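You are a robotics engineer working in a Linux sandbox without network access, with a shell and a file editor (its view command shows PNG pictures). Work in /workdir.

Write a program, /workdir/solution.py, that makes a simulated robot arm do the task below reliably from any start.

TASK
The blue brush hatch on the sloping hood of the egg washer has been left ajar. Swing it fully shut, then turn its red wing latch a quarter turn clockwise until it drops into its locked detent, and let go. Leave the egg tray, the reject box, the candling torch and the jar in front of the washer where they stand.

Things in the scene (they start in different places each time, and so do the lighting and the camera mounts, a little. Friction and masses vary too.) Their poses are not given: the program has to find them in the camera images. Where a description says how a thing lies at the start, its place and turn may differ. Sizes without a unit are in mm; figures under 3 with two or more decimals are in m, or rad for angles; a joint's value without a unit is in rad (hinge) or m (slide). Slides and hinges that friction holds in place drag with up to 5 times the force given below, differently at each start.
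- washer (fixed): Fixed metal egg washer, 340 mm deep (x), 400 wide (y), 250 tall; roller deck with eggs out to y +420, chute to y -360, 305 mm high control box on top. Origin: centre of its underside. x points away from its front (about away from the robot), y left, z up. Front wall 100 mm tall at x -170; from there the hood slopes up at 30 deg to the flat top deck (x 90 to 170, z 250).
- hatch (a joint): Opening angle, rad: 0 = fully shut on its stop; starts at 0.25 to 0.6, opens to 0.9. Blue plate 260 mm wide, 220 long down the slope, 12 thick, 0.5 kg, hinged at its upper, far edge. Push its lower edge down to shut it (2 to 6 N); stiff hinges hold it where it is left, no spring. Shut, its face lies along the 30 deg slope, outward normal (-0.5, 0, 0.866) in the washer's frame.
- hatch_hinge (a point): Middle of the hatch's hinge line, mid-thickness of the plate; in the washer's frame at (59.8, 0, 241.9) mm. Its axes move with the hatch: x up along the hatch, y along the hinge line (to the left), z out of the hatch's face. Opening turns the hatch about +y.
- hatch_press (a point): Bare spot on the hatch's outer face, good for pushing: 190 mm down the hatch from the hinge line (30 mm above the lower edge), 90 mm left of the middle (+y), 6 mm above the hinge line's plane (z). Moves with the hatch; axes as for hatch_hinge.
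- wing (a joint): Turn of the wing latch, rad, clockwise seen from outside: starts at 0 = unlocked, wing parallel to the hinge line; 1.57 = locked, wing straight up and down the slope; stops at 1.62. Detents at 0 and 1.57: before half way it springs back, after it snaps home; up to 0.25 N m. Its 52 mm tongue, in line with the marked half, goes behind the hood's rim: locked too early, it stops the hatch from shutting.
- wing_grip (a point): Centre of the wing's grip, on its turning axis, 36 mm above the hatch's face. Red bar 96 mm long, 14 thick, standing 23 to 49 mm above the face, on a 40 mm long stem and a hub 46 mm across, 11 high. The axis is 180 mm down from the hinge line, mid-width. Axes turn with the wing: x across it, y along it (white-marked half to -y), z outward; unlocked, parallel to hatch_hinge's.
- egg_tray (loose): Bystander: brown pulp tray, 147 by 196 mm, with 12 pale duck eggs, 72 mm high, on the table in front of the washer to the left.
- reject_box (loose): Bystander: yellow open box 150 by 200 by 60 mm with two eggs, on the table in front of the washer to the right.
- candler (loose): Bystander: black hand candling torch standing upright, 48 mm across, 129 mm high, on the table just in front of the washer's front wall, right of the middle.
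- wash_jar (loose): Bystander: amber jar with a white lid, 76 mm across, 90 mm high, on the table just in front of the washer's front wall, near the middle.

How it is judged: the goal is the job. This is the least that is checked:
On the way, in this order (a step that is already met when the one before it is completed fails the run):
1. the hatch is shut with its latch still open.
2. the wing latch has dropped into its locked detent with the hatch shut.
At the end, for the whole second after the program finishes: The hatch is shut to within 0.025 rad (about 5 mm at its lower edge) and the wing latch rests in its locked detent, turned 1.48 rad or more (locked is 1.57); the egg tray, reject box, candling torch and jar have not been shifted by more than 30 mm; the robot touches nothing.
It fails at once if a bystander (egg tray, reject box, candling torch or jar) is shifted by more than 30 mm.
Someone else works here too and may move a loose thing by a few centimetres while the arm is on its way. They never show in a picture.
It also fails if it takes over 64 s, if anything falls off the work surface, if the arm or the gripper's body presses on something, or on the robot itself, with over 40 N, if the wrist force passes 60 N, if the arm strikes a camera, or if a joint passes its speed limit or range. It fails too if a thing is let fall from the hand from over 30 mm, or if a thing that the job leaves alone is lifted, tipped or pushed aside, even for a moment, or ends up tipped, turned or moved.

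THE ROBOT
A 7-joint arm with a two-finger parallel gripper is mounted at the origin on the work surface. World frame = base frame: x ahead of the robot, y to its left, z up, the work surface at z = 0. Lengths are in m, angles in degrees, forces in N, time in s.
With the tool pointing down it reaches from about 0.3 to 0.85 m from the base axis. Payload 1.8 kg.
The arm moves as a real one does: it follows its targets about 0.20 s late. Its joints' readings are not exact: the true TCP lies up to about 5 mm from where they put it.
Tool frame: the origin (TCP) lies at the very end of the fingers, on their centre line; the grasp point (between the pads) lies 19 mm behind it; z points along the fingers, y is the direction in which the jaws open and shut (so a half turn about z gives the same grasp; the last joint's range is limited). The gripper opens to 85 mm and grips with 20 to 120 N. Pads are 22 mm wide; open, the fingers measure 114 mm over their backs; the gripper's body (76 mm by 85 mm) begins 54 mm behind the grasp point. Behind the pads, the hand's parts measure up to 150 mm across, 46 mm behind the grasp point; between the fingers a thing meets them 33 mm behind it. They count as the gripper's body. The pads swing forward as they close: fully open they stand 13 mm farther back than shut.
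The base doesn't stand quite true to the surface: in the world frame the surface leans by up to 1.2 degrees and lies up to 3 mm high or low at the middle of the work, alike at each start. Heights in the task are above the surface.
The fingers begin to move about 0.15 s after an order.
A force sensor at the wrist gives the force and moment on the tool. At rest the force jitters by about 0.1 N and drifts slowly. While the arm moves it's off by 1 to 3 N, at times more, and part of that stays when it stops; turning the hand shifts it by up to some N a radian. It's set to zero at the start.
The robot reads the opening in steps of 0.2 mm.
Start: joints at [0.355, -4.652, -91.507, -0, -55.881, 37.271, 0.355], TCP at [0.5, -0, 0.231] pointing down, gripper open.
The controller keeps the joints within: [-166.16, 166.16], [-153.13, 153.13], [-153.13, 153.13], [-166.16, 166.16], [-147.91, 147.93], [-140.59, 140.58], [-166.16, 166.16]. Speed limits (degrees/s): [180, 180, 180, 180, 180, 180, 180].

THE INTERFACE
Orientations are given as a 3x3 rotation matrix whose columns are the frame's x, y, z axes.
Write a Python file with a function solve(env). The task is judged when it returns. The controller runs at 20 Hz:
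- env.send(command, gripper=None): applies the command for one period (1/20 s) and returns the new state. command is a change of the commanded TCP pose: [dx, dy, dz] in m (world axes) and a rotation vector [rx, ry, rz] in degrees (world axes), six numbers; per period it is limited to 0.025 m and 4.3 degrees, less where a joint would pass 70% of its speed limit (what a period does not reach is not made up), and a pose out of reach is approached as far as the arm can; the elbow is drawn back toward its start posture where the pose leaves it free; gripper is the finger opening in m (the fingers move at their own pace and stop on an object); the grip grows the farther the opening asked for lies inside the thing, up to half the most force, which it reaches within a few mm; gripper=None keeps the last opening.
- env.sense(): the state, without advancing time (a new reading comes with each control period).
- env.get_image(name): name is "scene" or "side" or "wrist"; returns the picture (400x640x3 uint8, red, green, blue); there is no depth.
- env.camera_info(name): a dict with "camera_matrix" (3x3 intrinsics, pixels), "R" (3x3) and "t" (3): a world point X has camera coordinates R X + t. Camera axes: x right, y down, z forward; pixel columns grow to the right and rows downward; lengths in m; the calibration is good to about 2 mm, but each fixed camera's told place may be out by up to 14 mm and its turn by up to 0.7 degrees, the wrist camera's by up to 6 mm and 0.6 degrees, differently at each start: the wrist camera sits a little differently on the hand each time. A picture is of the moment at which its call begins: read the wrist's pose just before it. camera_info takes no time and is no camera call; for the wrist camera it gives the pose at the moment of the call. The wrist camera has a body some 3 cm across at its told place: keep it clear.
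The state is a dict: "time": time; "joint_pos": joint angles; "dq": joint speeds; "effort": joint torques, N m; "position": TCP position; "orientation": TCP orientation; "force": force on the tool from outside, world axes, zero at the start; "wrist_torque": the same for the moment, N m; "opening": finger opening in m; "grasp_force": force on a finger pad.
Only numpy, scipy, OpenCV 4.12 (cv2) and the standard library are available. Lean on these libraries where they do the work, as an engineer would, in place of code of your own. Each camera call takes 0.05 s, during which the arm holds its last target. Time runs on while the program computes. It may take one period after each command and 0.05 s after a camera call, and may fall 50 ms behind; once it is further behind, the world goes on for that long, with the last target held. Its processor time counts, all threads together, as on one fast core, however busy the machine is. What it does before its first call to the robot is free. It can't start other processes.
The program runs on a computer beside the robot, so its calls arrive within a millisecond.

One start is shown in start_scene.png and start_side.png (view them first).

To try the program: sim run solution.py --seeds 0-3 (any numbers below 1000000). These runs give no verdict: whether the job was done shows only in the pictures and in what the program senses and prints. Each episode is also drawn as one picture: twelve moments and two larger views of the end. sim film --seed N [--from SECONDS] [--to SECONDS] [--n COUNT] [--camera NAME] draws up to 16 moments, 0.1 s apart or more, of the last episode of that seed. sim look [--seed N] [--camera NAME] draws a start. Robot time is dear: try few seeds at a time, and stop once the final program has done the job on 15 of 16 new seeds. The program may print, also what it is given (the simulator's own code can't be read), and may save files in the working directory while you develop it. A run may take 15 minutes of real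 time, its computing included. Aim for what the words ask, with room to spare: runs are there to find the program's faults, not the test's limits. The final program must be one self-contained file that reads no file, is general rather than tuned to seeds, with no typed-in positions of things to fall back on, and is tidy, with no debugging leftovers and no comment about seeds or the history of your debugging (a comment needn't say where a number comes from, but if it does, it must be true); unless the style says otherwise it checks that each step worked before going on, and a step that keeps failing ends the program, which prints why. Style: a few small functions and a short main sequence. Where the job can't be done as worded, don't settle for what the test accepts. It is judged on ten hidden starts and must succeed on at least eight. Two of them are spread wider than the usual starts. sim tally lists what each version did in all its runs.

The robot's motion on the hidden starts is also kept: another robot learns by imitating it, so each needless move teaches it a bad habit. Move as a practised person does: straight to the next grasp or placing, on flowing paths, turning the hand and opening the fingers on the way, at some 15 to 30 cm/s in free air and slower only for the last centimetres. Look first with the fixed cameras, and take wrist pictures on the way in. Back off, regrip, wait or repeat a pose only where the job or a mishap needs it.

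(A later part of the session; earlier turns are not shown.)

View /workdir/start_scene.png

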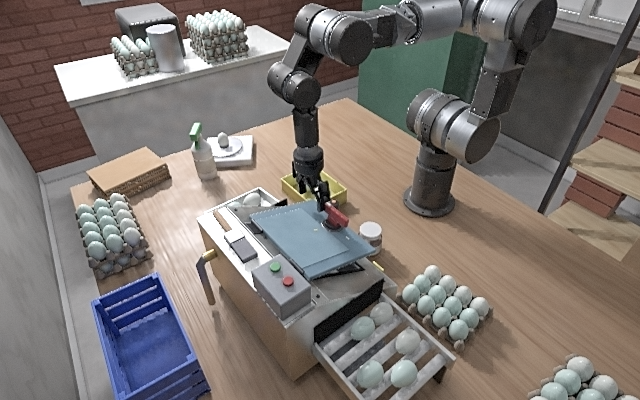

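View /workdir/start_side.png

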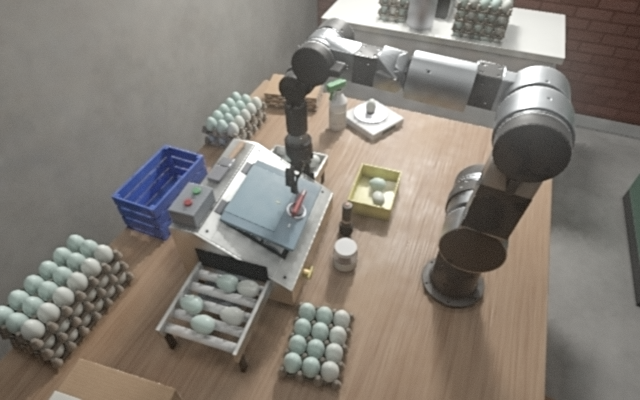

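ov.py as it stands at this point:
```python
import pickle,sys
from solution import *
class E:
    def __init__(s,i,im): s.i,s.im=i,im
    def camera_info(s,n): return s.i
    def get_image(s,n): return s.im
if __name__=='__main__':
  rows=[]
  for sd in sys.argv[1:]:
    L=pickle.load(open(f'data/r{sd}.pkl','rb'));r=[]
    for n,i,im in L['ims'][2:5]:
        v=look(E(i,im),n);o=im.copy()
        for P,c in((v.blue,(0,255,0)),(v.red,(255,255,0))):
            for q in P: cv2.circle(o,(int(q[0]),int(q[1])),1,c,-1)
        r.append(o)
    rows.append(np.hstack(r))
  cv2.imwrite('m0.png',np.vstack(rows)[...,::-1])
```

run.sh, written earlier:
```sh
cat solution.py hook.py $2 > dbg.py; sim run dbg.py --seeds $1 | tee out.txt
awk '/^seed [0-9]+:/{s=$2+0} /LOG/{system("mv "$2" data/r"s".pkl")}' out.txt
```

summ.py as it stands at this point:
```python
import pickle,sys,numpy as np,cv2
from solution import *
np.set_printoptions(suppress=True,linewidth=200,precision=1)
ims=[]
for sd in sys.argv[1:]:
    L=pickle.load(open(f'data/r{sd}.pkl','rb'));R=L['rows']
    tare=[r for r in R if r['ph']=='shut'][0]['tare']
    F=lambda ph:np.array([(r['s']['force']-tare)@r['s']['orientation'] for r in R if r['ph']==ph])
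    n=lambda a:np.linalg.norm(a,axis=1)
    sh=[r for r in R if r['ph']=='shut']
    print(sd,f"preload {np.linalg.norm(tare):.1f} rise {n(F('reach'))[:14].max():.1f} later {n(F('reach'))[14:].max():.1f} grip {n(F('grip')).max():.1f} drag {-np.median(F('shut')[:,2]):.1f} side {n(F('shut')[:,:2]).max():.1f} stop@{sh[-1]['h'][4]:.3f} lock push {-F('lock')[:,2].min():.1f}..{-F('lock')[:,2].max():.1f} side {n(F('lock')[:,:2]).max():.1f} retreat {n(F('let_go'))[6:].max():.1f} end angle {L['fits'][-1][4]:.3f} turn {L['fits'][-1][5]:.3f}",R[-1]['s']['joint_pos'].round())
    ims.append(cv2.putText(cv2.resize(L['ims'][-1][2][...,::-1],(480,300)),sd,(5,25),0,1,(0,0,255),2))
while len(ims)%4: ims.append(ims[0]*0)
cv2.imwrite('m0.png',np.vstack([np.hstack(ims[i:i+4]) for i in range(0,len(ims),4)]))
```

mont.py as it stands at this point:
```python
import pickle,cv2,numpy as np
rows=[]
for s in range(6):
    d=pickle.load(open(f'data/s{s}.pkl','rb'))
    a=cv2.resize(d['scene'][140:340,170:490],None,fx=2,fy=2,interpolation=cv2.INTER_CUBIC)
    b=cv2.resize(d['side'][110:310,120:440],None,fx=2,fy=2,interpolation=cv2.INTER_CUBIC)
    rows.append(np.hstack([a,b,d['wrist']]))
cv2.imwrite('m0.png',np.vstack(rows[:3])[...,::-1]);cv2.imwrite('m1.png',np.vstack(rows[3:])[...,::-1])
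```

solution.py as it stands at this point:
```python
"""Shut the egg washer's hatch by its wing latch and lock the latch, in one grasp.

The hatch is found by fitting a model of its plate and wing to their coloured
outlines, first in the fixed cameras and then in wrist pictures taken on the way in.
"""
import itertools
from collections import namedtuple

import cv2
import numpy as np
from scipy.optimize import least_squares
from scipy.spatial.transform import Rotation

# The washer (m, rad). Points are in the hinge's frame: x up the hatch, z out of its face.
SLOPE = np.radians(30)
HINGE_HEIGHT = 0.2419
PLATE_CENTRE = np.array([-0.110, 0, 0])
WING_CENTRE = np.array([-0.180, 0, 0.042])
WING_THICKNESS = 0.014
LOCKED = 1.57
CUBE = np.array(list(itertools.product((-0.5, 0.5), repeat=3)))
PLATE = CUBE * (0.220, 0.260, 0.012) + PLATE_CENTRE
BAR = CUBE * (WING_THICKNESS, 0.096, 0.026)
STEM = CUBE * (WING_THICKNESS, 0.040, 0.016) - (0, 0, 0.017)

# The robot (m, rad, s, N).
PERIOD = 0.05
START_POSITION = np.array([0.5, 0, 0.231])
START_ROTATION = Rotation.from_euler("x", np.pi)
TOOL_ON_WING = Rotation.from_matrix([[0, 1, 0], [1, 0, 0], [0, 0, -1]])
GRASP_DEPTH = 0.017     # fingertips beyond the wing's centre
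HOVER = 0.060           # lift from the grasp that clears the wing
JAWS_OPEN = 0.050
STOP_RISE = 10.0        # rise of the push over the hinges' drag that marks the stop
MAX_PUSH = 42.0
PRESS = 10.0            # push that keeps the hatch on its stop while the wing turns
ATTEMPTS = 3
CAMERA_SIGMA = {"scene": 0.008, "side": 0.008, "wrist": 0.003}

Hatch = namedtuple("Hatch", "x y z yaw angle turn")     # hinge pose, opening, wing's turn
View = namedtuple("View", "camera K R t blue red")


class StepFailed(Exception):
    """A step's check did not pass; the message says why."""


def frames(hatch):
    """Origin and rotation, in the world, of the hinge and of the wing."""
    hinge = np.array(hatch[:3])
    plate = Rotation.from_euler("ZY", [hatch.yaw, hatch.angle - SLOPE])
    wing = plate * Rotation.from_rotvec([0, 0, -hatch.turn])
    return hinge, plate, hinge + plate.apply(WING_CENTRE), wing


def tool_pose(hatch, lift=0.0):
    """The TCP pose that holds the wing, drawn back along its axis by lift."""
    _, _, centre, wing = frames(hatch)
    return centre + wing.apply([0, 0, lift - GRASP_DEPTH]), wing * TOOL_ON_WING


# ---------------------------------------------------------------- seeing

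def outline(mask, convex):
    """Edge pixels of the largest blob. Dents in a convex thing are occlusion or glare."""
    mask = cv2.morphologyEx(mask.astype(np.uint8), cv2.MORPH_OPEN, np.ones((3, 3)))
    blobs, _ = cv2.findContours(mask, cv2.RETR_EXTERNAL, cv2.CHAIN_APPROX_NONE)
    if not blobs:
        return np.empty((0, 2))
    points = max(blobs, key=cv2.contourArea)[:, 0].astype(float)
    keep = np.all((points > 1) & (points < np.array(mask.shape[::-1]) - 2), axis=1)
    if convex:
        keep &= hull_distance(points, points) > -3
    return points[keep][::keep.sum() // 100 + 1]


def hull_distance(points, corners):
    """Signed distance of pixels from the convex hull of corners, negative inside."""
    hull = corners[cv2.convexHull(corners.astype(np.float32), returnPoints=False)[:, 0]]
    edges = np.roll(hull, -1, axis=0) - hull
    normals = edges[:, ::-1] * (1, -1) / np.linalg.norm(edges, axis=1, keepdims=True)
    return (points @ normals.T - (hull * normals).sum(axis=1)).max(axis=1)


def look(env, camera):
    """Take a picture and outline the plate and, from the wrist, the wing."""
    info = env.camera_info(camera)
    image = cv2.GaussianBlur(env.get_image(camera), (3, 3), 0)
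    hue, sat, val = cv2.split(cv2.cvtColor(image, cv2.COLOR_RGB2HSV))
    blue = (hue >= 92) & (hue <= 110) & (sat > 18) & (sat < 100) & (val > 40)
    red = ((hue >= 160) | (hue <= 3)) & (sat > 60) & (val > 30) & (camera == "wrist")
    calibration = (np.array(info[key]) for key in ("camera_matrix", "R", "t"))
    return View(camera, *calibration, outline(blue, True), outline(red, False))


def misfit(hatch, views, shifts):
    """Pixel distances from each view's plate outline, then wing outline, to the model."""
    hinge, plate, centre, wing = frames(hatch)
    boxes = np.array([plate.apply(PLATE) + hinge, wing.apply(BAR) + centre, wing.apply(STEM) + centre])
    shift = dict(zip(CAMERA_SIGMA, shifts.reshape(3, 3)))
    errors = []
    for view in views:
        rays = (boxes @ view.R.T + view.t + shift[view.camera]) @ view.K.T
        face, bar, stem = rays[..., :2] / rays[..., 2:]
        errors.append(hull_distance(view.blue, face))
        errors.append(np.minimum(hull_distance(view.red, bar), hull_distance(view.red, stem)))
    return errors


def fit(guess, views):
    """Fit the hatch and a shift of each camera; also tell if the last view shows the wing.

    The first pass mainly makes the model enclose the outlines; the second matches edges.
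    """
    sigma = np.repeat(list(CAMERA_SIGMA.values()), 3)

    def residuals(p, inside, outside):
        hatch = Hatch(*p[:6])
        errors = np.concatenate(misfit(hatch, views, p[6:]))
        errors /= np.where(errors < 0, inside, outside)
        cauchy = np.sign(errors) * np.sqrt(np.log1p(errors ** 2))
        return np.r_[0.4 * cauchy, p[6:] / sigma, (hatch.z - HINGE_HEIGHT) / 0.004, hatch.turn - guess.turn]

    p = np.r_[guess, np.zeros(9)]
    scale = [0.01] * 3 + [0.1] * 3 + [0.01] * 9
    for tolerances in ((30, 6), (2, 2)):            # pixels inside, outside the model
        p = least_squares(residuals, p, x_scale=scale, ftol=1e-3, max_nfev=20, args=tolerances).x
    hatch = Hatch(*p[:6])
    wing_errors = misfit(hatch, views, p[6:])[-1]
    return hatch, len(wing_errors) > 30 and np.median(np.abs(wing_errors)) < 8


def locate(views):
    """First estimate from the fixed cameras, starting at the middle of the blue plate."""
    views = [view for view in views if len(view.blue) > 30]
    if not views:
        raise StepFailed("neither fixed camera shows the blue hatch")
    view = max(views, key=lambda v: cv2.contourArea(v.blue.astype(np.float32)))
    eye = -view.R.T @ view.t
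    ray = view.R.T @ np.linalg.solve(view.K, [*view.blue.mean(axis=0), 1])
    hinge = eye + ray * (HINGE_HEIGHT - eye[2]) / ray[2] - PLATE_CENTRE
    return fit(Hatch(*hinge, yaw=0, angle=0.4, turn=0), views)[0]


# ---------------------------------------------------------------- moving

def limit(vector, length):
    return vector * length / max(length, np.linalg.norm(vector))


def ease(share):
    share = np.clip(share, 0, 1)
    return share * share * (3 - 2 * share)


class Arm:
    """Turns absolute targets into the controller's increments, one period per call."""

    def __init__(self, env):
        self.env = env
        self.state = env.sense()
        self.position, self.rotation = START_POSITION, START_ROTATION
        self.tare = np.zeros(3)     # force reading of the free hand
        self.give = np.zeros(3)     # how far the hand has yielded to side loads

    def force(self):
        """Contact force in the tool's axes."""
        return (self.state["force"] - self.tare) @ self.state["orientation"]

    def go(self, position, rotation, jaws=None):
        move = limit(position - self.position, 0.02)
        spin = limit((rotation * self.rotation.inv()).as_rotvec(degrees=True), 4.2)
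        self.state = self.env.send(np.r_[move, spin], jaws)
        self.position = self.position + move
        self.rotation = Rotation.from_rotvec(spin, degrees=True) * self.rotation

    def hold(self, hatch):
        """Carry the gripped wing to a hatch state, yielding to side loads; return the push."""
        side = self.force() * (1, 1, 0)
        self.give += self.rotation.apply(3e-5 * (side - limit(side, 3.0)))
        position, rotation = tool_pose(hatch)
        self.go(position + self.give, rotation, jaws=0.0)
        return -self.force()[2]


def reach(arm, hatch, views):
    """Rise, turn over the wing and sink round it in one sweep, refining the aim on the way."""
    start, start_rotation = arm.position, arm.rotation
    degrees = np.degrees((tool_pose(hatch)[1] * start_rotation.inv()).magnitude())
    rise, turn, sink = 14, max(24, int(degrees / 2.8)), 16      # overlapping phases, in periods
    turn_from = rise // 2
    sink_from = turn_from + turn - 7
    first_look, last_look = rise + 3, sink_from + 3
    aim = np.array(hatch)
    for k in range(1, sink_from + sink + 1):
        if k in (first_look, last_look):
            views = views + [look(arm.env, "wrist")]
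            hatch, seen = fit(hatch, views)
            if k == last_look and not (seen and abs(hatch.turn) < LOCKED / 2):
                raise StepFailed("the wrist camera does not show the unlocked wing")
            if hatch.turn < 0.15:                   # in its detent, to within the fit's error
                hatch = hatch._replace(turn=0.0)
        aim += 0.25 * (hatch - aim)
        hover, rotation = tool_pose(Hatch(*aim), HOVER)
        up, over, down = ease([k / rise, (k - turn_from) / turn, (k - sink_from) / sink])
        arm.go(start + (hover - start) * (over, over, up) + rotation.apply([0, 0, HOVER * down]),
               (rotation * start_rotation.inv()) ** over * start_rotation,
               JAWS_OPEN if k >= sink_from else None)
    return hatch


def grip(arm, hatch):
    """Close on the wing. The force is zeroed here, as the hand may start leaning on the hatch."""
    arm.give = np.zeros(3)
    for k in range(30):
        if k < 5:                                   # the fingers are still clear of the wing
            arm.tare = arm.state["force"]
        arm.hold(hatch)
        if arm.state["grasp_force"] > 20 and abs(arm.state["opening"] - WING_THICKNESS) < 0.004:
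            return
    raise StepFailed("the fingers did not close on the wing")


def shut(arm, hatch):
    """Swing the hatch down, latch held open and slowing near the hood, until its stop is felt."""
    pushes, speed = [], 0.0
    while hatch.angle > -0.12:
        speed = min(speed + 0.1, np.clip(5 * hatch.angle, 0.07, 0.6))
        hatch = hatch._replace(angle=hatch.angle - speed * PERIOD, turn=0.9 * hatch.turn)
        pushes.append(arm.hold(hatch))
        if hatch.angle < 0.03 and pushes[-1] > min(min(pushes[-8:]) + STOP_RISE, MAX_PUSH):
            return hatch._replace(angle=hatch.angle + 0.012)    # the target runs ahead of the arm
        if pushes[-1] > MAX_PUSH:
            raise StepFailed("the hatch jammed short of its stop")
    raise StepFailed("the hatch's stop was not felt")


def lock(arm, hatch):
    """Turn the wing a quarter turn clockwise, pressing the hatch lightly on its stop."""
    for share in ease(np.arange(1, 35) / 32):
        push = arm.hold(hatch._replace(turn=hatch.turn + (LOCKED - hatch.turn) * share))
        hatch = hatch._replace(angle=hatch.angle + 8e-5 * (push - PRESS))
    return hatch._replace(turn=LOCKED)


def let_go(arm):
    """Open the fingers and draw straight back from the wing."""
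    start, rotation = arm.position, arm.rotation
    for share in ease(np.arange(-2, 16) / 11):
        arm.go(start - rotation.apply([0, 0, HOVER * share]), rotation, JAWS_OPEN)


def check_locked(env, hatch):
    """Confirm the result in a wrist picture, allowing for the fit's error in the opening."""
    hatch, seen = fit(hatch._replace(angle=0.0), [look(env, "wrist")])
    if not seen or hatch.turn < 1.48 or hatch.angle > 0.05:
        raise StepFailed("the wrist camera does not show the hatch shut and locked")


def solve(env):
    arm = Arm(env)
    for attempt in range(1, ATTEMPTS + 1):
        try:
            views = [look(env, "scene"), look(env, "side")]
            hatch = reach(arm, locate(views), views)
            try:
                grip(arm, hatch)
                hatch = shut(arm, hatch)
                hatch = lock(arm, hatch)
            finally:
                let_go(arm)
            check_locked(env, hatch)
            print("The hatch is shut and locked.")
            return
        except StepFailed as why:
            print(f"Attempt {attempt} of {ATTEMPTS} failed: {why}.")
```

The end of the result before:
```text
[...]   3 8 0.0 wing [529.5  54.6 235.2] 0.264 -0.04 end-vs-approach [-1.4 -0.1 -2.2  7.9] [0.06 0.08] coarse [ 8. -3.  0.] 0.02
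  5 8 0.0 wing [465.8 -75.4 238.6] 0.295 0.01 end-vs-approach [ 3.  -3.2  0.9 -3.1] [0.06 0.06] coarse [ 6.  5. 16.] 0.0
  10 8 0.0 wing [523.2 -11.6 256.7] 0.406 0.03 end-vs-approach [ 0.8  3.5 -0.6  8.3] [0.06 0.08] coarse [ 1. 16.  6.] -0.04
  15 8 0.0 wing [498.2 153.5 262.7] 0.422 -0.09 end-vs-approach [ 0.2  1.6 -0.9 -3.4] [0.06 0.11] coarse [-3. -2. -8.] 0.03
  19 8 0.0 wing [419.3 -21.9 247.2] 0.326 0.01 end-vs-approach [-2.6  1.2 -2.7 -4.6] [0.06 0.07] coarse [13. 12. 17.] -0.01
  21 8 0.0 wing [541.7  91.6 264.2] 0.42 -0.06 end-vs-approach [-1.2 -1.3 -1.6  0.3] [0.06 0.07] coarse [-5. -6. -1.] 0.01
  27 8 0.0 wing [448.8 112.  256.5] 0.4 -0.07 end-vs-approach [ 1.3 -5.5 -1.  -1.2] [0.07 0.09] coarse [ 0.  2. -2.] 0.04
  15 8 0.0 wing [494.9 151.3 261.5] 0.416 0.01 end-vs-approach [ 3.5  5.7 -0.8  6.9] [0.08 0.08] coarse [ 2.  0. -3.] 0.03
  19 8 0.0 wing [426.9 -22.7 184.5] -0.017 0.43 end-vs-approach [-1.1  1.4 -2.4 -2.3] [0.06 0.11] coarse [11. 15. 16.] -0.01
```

```bash
cd /workdir; cat > ends.py <<'E'
import re,cv2,numpy as np
I=[]
for s,f in re.findall(r'seed (\d+) drawn, picture: (\S+)',open('out.txt').read()):
    I.append(cv2.putText(cv2.resize(cv2.imread(f)[675:],(960,360)),s,(5,50),0,1,(0,0,255),2))
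cv2.imwrite('m0.png',np.vstack([np.hstack(I[i:i+2]) for i in range(0,len(I),2)]))
E
sim run solution.py --seeds 1000-1007 | tee out.txt; python3 ends.py
```

View /workdir/m0.png

```text
seed 1000: ran (8.7 s)
  peaks (forces smoothed over 0.04 s; joint_speed as a share of its limit): {'wrist_N': 24.99, 'joint_speed': 0.46}
  printed:
    The hatch is shut and locked.
seed 1001: ran (8.05 s)
  peaks (forces smoothed over 0.04 s; joint_speed as a share of its limit): {'wrist_N': 22.43, 'joint_speed': 0.63}
  printed:
    The hatch is shut and locked.
seed 1002: ran (8.8 s)
  peaks (forces smoothed over 0.04 s; joint_speed as a share of its limit): {'wrist_N': 13.89, 'joint_speed': 0.46}
  printed:
    The hatch is shut and locked.
seed 1003: ran (5.99 s, 0.19 s of it while the program computed)
  peaks (forces smoothed over 0.04 s; joint_speed as a share of its limit): {'wrist_N': 2.37, 'joint_speed': 0.63}
  printed:
    Attempt 1 of 3 failed: the wrist camera does not show the unlocked wing.
    Attempt 2 of 3 failed: the wrist camera does not show the unlocked wing.
    Attempt 3 of 3 failed: the wrist camera does not show the unlocked wing.
seed 1004: ran (8.3 s)
  peaks (forces smoothed over 0.04 s; joint_speed as a share of its limit): {'wrist_N': 21.17, 'joint_speed': 0.46}
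  printed:
    The hatch is shut and locked.
seed 1005: ran (8.45 s)
  peaks (forces smoothed over 0.04 s; joint_speed as a share of its limit): {'wrist_N': 23.81, 'joint_speed': 0.57}
  printed:
    The hatch is shut and locked.
seed 1006: ran (8.69 s, 0.09 s of it while the program computed)
  peaks (forces smoothed over 0.04 s; joint_speed as a share of its limit): {'wrist_N': 16.44, 'joint_speed': 0.49}
  printed:
    The hatch is shut and locked.
seed 1007: ran (8.6 s)
  peaks (forces smoothed over 0.04 s; joint_speed as a share of its limit): {'wrist_N': 28.34, 'joint_speed': 0.46}
  printed:
    The hatch is shut and locked.
seed 1000 drawn, picture: /workdir/pics/film_28_1000.png
seed 1001 drawn, picture: /workdir/pics/film_28_1001.png
seed 1002 drawn, picture: /workdir/pics/film_28_1002.png
seed 1003 drawn, picture: /workdir/pics/film_28_1003.png
seed 1004 drawn, picture: /workdir/pics/film_28_1004.png
seed 1005 drawn, picture: /workdir/pics/film_28_1005.png
seed 1006 drawn, picture: /workdir/pics/film_28_1006.png
seed 1007 drawn, picture: /workdir/pics/film_28_1007.png
8 run
```

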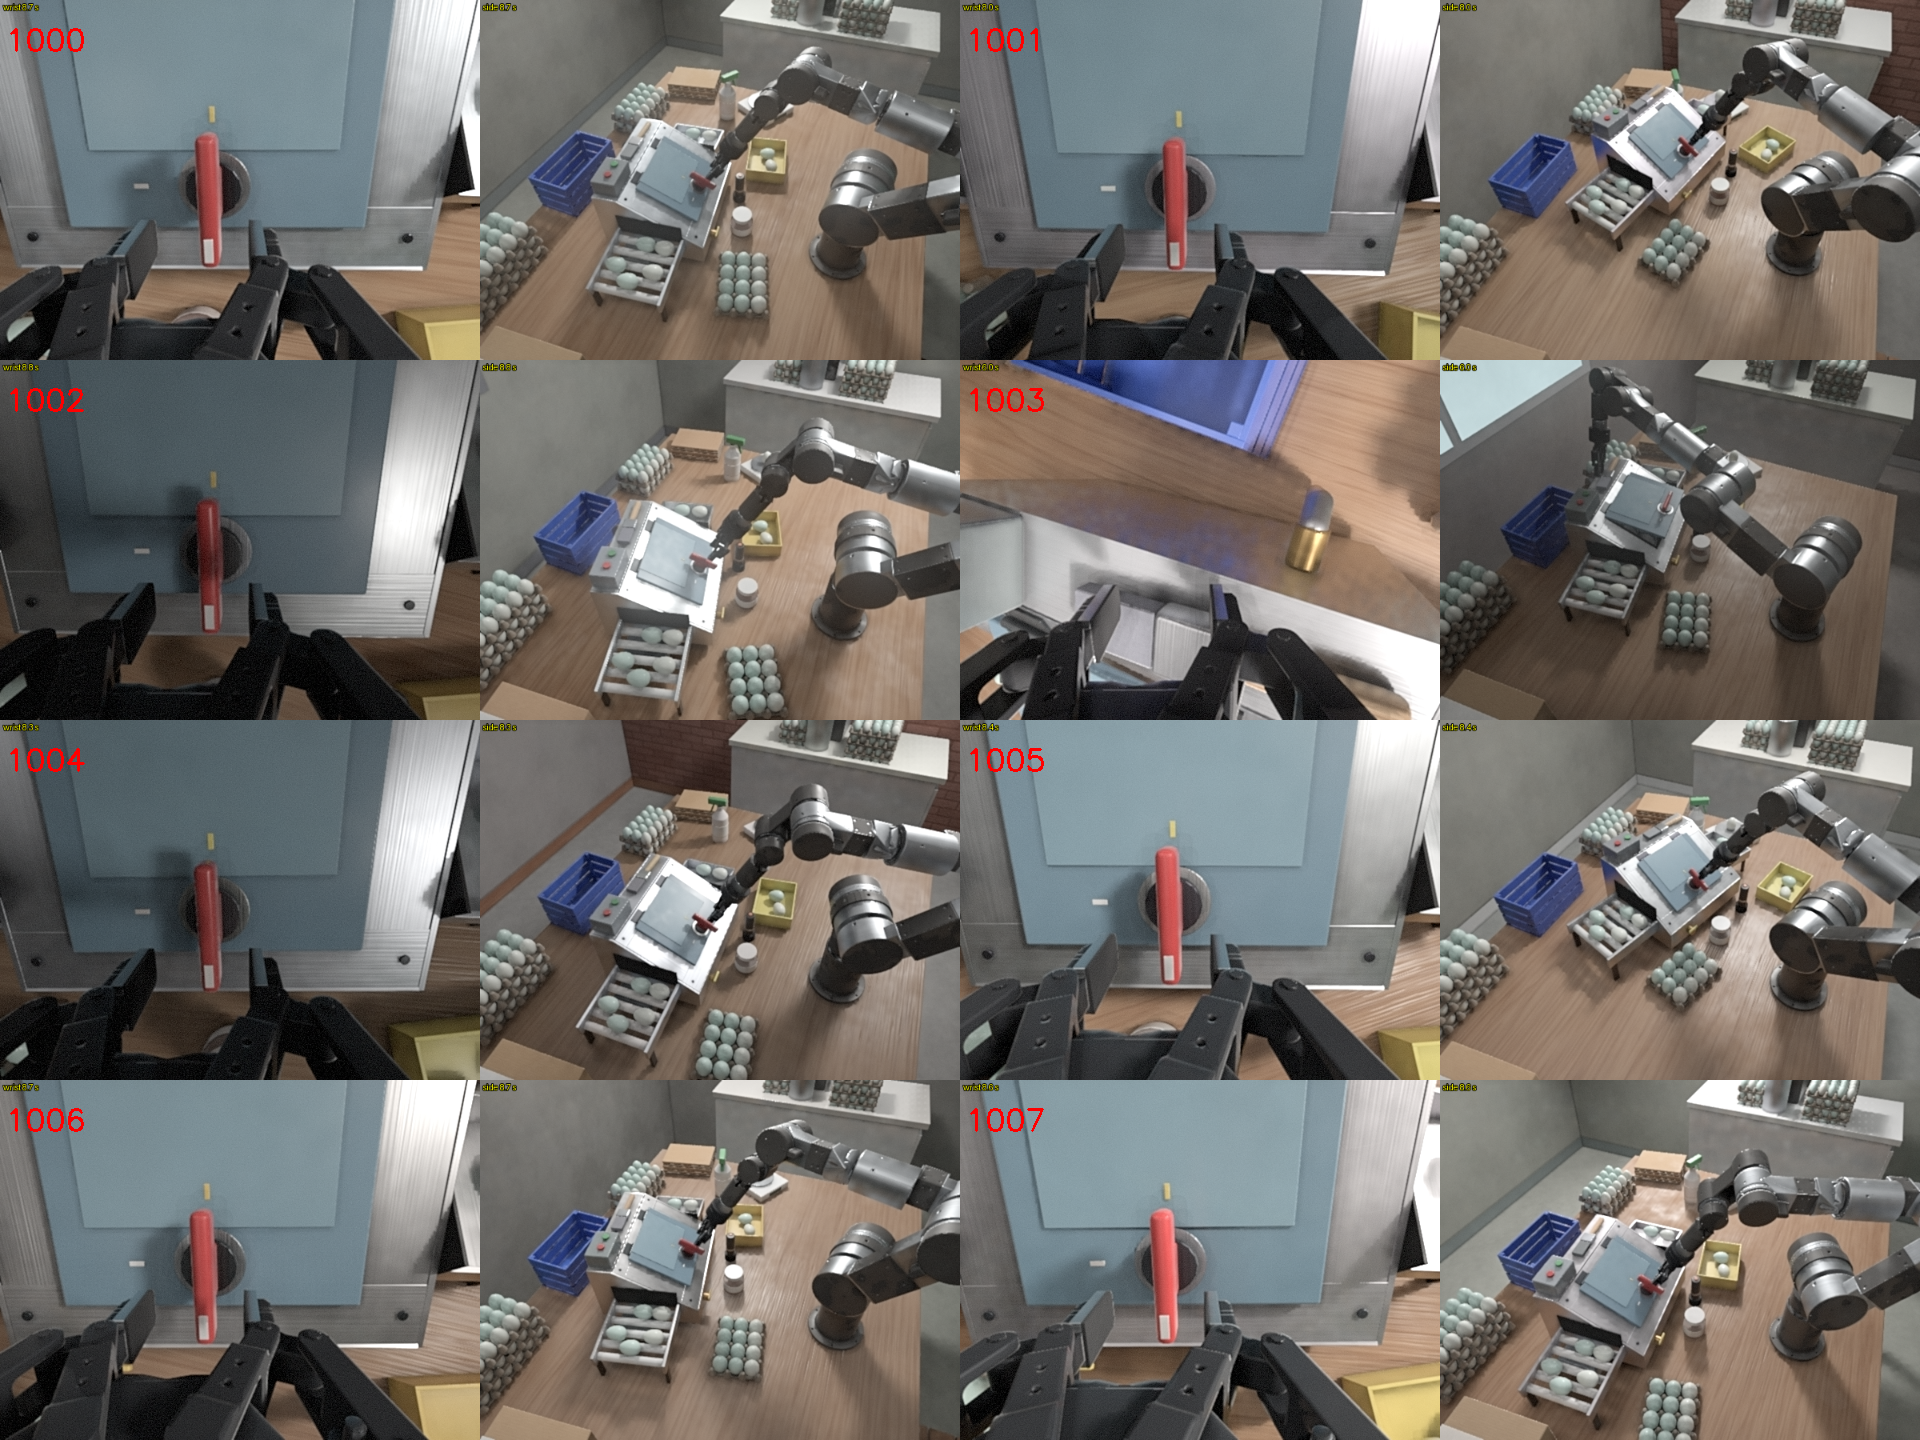

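```bash
cd /workdir; python3 - <<'E'
s=open('solution.py').read()
for a,b in [
('''def look(env, camera):''','''def project(points, K, R, t):
    rays = (points @ R.T + t) @ K.T
    return rays[..., :2] / rays[..., 2:]


def within_reach(shape, calibration):
    """Mask of the pixels that show the arm's reach, ahead of it and at the hinge's height."""
    bearings = np.radians(np.linspace(-50, 50, 11))
    sector = [(0, 0, HINGE_HEIGHT)] + [(REACH * np.cos(b), REACH * np.sin(b), HINGE_HEIGHT) for b in bearings]
    corners = project(np.array(sector), *calibration).astype(np.int32)
    return cv2.fillPoly(np.zeros(shape, np.uint8), [corners], 1) > 0


def look(env, camera):'''),
('''    calibration = (np.array(info[key]) for key in ("camera_matrix", "R", "t"))
''','''    calibration = [np.array(info[key]) for key in ("camera_matrix", "R", "t")]
    if camera != "wrist":
        blue &= within_reach(blue.shape, calibration)
'''),
('''        rays = (boxes @ view.R.T + view.t + shift[view.camera]) @ view.K.T
        face, bar, stem = rays[..., :2] / rays[..., 2:]
''','''        face, bar, stem = project(boxes, view.K, view.R, view.t + shift[view.camera])
'''),
('also tell if the last view shows the wing.','also tell which outlines match the model.'),
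('''    wing_errors = misfit(hatch, views, p[6:])[-1]
    return hatch, len(wing_errors) > 30 and np.median(np.abs(wing_errors)) < 8
''','''    matches = [len(e) > 30 and np.median(np.abs(e)) < 8 for e in misfit(hatch, views, p[6:])]
    return hatch, Seen(plate=any(matches[::2]), wing=matches[-1])
'''),
('''View = namedtuple("View", "camera K R t blue red")
''','''View = namedtuple("View", "camera K R t blue red")      # calibration and outlines
Seen = namedtuple("Seen", "plate wing")                 # plate in any view, wing in the last
'''),
('''    return fit(Hatch(*hinge, yaw=0, angle=0.4, turn=0), views)[0]
''','''    hatch, seen = fit(Hatch(*hinge, yaw=0, angle=0.4, turn=0), views)
    if not (seen.plate and -0.2 < hatch.angle < 1.0):
        raise StepFailed("the blue patch in the fixed cameras does not fit the hatch")
    return hatch
'''),
('not (seen and abs','not (seen.wing and abs'),('if not seen or hatch.turn','if not all(seen) or hatch.turn'),
('PERIOD = 0.05\n','PERIOD = 0.05\nREACH = 0.85\n')]:
    assert a in s,a; s=s.replace(a,b)
open('solution.py','w').write(s)
E
sh run.sh 1001,1003
python3 - <<'E'
import pickle,numpy as np
for sd in (1001,1003,0,5,27,15,19):
    R=pickle.load(open(f'data/r{sd}.pkl','rb'))['rows']
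    print(sd,R[-1]['s']['joint_pos'].round())
    for ph in('reach','shut','lock','let_go'): print('  ',ph,np.abs([r['s']['dq'] for r in R if r['ph']==ph]).max(0).round())
E
```

```bash
cd /workdir; for s in $(seq 100 159); do for c in scene side; do f=$(sim look --seed $s --camera $c | awk '/picture/{print $2}'); cp $f data/$c$s.png; done; done
cat > sv.py <<'E'
from ov import *
D=[pickle.load(open(f'data/s{s}.pkl','rb')) for s in range(6)];T=[]
for s in range(100,160):
    for c,(y,x) in (('scene',(130,170)),('side',(100,160))):
        im=np.ascontiguousarray(cv2.imread(f'data/{c}{s}.png')[...,::-1]);v=look(E(D[2][c+'_info'],im),c)
        for q in v.blue: cv2.circle(im,(int(q[0]),int(q[1])),1,(0,255,0),-1)
        cs,_=cv2.findContours(within_reach((400,640),v[1:4]).astype(np.uint8),0,1);cv2.drawContours(im,cs,-1,(255,255,0))
        T.append(cv2.putText(cv2.resize(im[y:y+200,x:x+240],(192,160)),str(s),(2,14),0,.5,(255,0,0),2))
cv2.imwrite('m1.png',np.vstack([np.hstack(T[i:i+10]) for i in range(0,120,10)])[...,::-1])
E
python3 sv.py
```

View /workdir/m1.png

```text
seed 1001: ran (8.1 s)
  peaks (forces smoothed over 0.04 s; joint_speed as a share of its limit): {'wrist_N': 27.08, 'joint_speed': 0.63}
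  printed:
    fit [ 0.6261 -0.2132  0.2429 -0.2495  0.2628 -0.    ] Seen(plate=True, wing=False) wing [ 0.4471 -0.1676  0.2371]
    fit [ 0.6237 -0.2258  0.242  -0.2211  0.2664  0.1184] Seen(plate=True, wing=np.True_) wing [ 0.4435 -0.1853  0.2368]
    fit [ 0.6248 -0.2241  0.2432 -0.2191  0.2554  0.0893] Seen(plate=True, wing=np.True_) wing [ 0.4445 -0.1839  0.236 ]
    fit [ 0.6196 -0.2271  0.2381 -0.2304 -0.0033  1.5479] Seen(plate=True, wing=np.True_) wing [ 0.4476 -0.1868  0.1839]
    The hatch is shut and locked.
    LOG data/r_98944438.pkl
seed 1003: ran (8.7 s)
  peaks (forces smoothed over 0.04 s; joint_speed as a share of its limit): {'wrist_N': 14.26, 'joint_speed': 0.53}
  printed:
    fit [ 0.7071 -0.0632  0.2426  0.1894  0.293   0.    ] Seen(plate=True, wing=False) wing [ 0.5256 -0.098   0.2423]
    fit [ 0.7138 -0.0677  0.241   0.1819  0.2776  0.0787] Seen(plate=True, wing=np.True_) wing [ 0.532  -0.1011  0.2379]
    fit [ 0.7176 -0.0668  0.2412  0.1829  0.2795  0.0679] Seen(plate=True, wing=np.True_) wing [ 0.5358 -0.1004  0.2385]
    fit [ 0.7164 -0.0669  0.2374  0.1872 -0.0038  1.5606] Seen(plate=True, wing=np.True_) wing [ 0.5428 -0.0997  0.1831]
    The hatch is shut and locked.
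    LOG data/r_88174278.pkl
seed 1001 drawn, picture: /workdir/pics/film_30_1001.png
seed 1003 drawn, picture: /workdir/pics/film_30_1003.png
2 run
1001 [ -31.  -43. -126.   10.  -60.    9.  -20.]
   reach [ 34.  25.  21.  12.   8.  16. 114.]
   shut [ 9. 26. 36. 12.  7. 31. 13.]
   lock [ 2.  3.  3.  2.  2.  2. 83.]
   let_go [ 5. 19.  6.  1. 14. 10. 14.]
1003 [ -26.  -27. -117.   20.  -53.   12.  -41.]
   reach [17. 10. 12. 11.  7. 11. 96.]
   shut [14. 21. 36. 23.  9. 31. 24.]
   lock [ 3.  2.  3.  4.  3.  2. 82.]
   let_go [ 7. 19.  3.  2. 11.  9. 12.]
0 [   1.  -44. -127.   -0.  -59.    9.    1.]
   reach [ 2. 12. 17.  2.  5. 13. 83.]
   shut [ 0. 33. 43.  0.  7. 37.  0.]
   lock [ 0.  4.  3.  0.  0.  3. 82.]
   let_go [ 2. 19.  6.  2. 14.  9. 12.]
5 [  -7.  -47. -129.   -2.  -59.    8.    4.]
   reach [12. 21. 18.  6.  7. 14. 87.]
   shut [ 2. 29. 38.  2.  7. 33.  2.]
   lock [ 0.  4.  3.  0.  0.  2. 82.]
   let_go [ 1. 19.  6.  1. 15.  8. 12.]
27 [   3.  -48. -129.   11.  -62.    6.  -22.]
   reach [ 9. 12. 14.  3.  6. 10. 73.]
   shut [10. 32. 41. 12.  6. 34. 14.]
   lock [ 2.  3.  3.  3.  2.  3. 82.]
   let_go [ 6. 20.  6.  2. 15.  9. 12.]
15 [  35.  -33. -123.  -22.  -51.   15.   46.]
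   reach [20.  5. 14.  4.  4. 10. 61.]
   shut [18. 26. 41. 27.  9. 33. 28.]
   lock [ 3.  2.  3.  4.  3.  3. 83.]
   let_go [ 9. 18.  6.  1. 14.  9. 12.]
19 [   2.  -53. -128.   -4.  -67.   11.    9.]
   reach [ 6. 31. 27.  5. 10. 19. 84.]
   shut [ 7. 36. 40.  8.  3. 34. 11.]
   lock [ 1.  8.  6.  2.  1.  4. 79.]
   let_go [ 5. 18. 17.  2. 16. 12. 11.]
```

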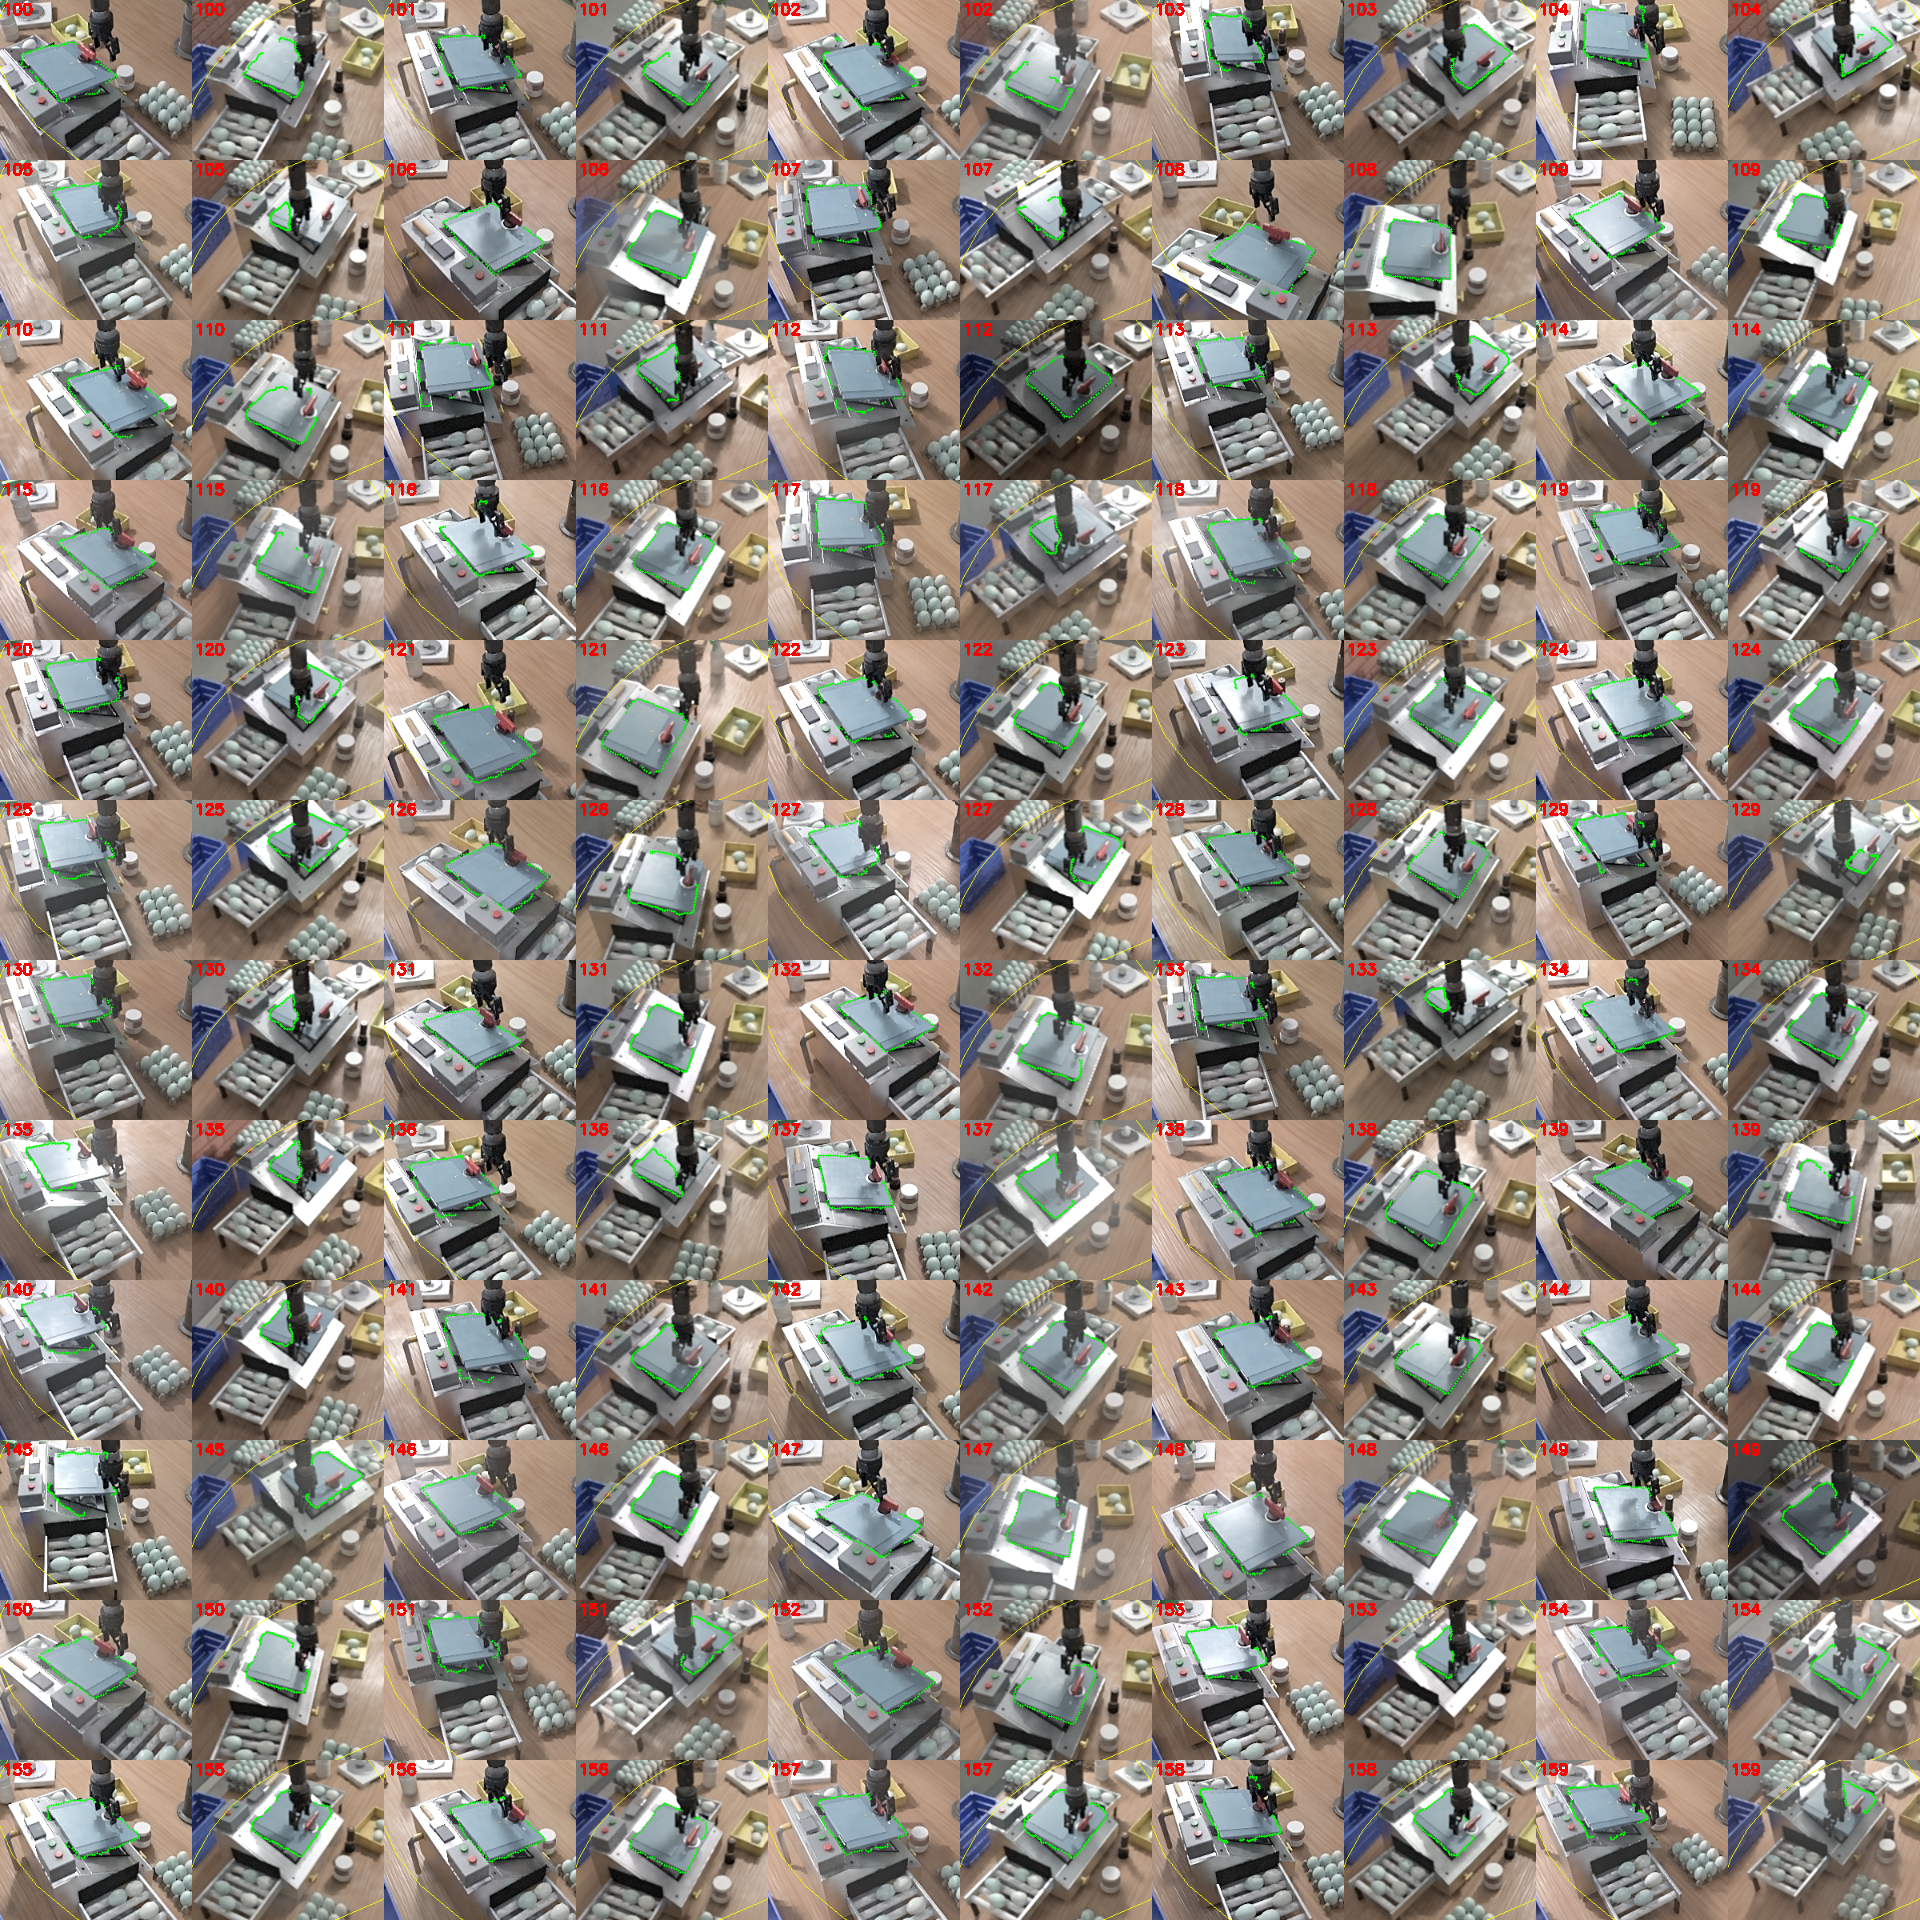

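```bash
cd /workdir; python3 - <<'E'
s=open('solution.py').read()
a='''    degrees = np.degrees((tool_pose(hatch)[1] * start_rotation.inv()).magnitude())
'''
b='''    hover, rotation = tool_pose(hatch, HOVER)
    swing = np.arctan2(start[1], start[0]) - np.arctan2(hover[1], hover[0])     # the last joint undoes this too
    degrees = np.degrees((rotation * start_rotation.inv()).magnitude() + max(swing, 0))
'''
assert a in s; open('solution.py','w').write(s.replace(a,b))
E
sh run.sh 108,133,135,145,159; python3 summ.py 108 133 135 145 159
```

```text
seed 108: ran (8.87 s, 0.07 s of it while the program computed)
  peaks (forces smoothed over 0.04 s; joint_speed as a share of its limit): {'wrist_N': 25.25, 'joint_speed': 0.46}
  printed:
    fit [0.6816 0.1916 0.2433 0.4533 0.3339 0.    ] Seen(plate=True, wing=False) wing [0.5155 0.1107 0.2506]
    fit [ 0.6802  0.1856  0.24    0.4595  0.3205 -0.0011] Seen(plate=True, wing=np.True_) wing [0.5146 0.1037 0.2448]
    fit [ 0.6822  0.1847  0.2356  0.4646  0.3221 -0.0043] Seen(plate=True, wing=np.True_) wing [0.517  0.1019 0.2408]
    fit [ 0.6804  0.1842  0.2339  0.4646 -0.0097  1.5593] Seen(plate=True, wing=np.True_) wing [0.5227 0.1052 0.1786]
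    The hatch is shut and locked.
    LOG data/r_81739495.pkl
seed 133: ran (8.77 s, 0.07 s of it while the program computed)
  peaks (forces smoothed over 0.04 s; joint_speed as a share of its limit): {'wrist_N': 21.0, 'joint_speed': 0.46}
  printed:
    fit [ 0.6379 -0.2215  0.2398 -0.3305  0.3702  0.    ] Seen(plate=True, wing=False) wing [ 0.4635 -0.1617  0.2538]
    fit [ 0.632  -0.2049  0.2418 -0.3504  0.4098  0.1705] Seen(plate=True, wing=np.True_) wing [ 0.4595 -0.1419  0.2631]
    fit [ 0.6254 -0.2027  0.2429 -0.3518  0.3972  0.0461] Seen(plate=True, wing=np.True_) wing [ 0.4528 -0.1394  0.2618]
    fit [ 0.6273 -0.2039  0.243  -0.3484 -0.0138  1.5712] Seen(plate=True, wing=np.True_) wing [ 0.4617 -0.1438  0.1869]
    The hatch is shut and locked.
    LOG data/r_88118916.pkl
seed 135: ran (8.8 s)
  peaks (forces smoothed over 0.04 s; joint_speed as a share of its limit): {'wrist_N': 15.95, 'joint_speed': 0.48}
  printed:
    fit [ 0.6741 -0.1661  0.2403 -0.136   0.2646  0.    ] Seen(plate=True, wing=False) wing [ 0.491  -0.141   0.2348]
    fit [ 0.6726 -0.1699  0.2387 -0.1197  0.2673  0.0616] Seen(plate=True, wing=np.True_) wing [ 0.4892 -0.1479  0.2337]
    fit [ 0.6755 -0.1714  0.2384 -0.1259  0.2857  0.065 ] Seen(plate=True, wing=np.True_) wing [ 0.4921 -0.1482  0.2368]
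    fit [ 0.6772 -0.172   0.2368 -0.1345 -0.0219  1.5601] Seen(plate=True, wing=np.True_) wing [ 0.5031 -0.1484  0.1793]
    The hatch is shut and locked.
    LOG data/r_90879735.pkl
seed 145: ran (8.61 s, 0.06 s of it while the program computed)
  peaks (forces smoothed over 0.04 s; joint_speed as a share of its limit): {'wrist_N': 22.18, 'joint_speed': 0.46}
  printed:
    fit [ 0.6293 -0.2132  0.2423 -0.386   0.482  -0.    ] Seen(plate=True, wing=False) wing [ 0.4611 -0.1448  0.2768]
    fit [ 0.6173 -0.2221  0.2392 -0.4052  0.4826 -0.117 ] Seen(plate=True, wing=np.True_) wing [ 0.4505 -0.1505  0.2738]
    fit [ 0.6139 -0.2199  0.2454 -0.4094  0.4192  0.0877] Seen(plate=True, wing=np.True_) wing [ 0.4457 -0.1469  0.2684]
    fit [ 0.6123 -0.2197  0.2419 -0.4034  0.0041  1.5587] Seen(plate=True, wing=np.True_) wing [ 0.4494 -0.1502  0.189 ]
    The hatch is shut and locked.
    LOG data/r_87611164.pkl
seed 159: ran (8.5 s)
  peaks (forces smoothed over 0.04 s; joint_speed as a share of its limit): {'wrist_N': 15.94, 'joint_speed': 0.51}
  printed:
    fit [ 0.6719 -0.1803  0.2419 -0.1722  0.3489  0.    ] Seen(plate=True, wing=False) wing [ 0.49   -0.1487  0.2519]
    fit [ 0.6652 -0.174   0.2398 -0.1047  0.2938  0.0032] Seen(plate=True, wing=np.True_) wing [ 0.4814 -0.1547  0.2397]
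    fit [ 0.66   -0.1769  0.2383 -0.1057  0.294   0.0156] Seen(plate=True, wing=np.True_) wing [ 0.4762 -0.1574  0.2382]
    fit [ 0.6648 -0.1745  0.2392 -0.106  -0.008   1.5776] Seen(plate=True, wing=np.True_) wing [ 0.4893 -0.1558  0.1841]
    The hatch is shut and locked.
    LOG data/r_102145766.pkl
seed 108 drawn, picture: /workdir/pics/film_35_108.png
seed 133 drawn, picture: /workdir/pics/film_35_133.png
seed 135 drawn, picture: /workdir/pics/film_35_135.png
seed 145 drawn, picture: /workdir/pics/film_35_145.png
seed 159 drawn, picture: /workdir/pics/film_35_159.png
5 run
108 preload 1.1 rise 1.7 later 1.9 grip 5.8 drag 6.2 side 9.3 stop@-0.022 lock push 26.2..7.6 side 4.9 retreat 2.4 end angle -0.010 turn 1.559 [  -1.  -32. -120.   15.  -54.   11.  -30.]
133 preload 0.6 rise 1.7 later 1.5 grip 4.6 drag 3.4 side 4.7 stop@-0.038 lock push 21.4..9.6 side 4.9 retreat 2.4 end angle -0.014 turn 1.571 [ -13.  -47. -129.   -4.  -59.    9.    7.]
135 preload 0.8 rise 2.0 later 1.8 grip 7.2 drag -2.8 side 7.3 stop@-0.047 lock push 17.0..8.0 side 3.7 retreat 2.1 end angle -0.022 turn 1.560 [ -25.  -37. -124.   10.  -55.    8.  -20.]
145 preload 1.0 rise 2.1 later 2.0 grip 3.7 drag 3.7 side 8.9 stop@-0.032 lock push 21.8..8.8 side 8.4 retreat 1.9 end angle 0.004 turn 1.559 [ -11.  -48. -129.   -7.  -59.   10.   13.]
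159 preload 1.5 rise 2.2 later 2.3 grip 5.2 drag 3.8 side 5.1 stop@-0.029 lock push 16.1..9.6 side 6.5 retreat 1.6 end angle -0.008 turn 1.578 [ -29.  -38. -124.   13.  -57.    9.  -25.]
```

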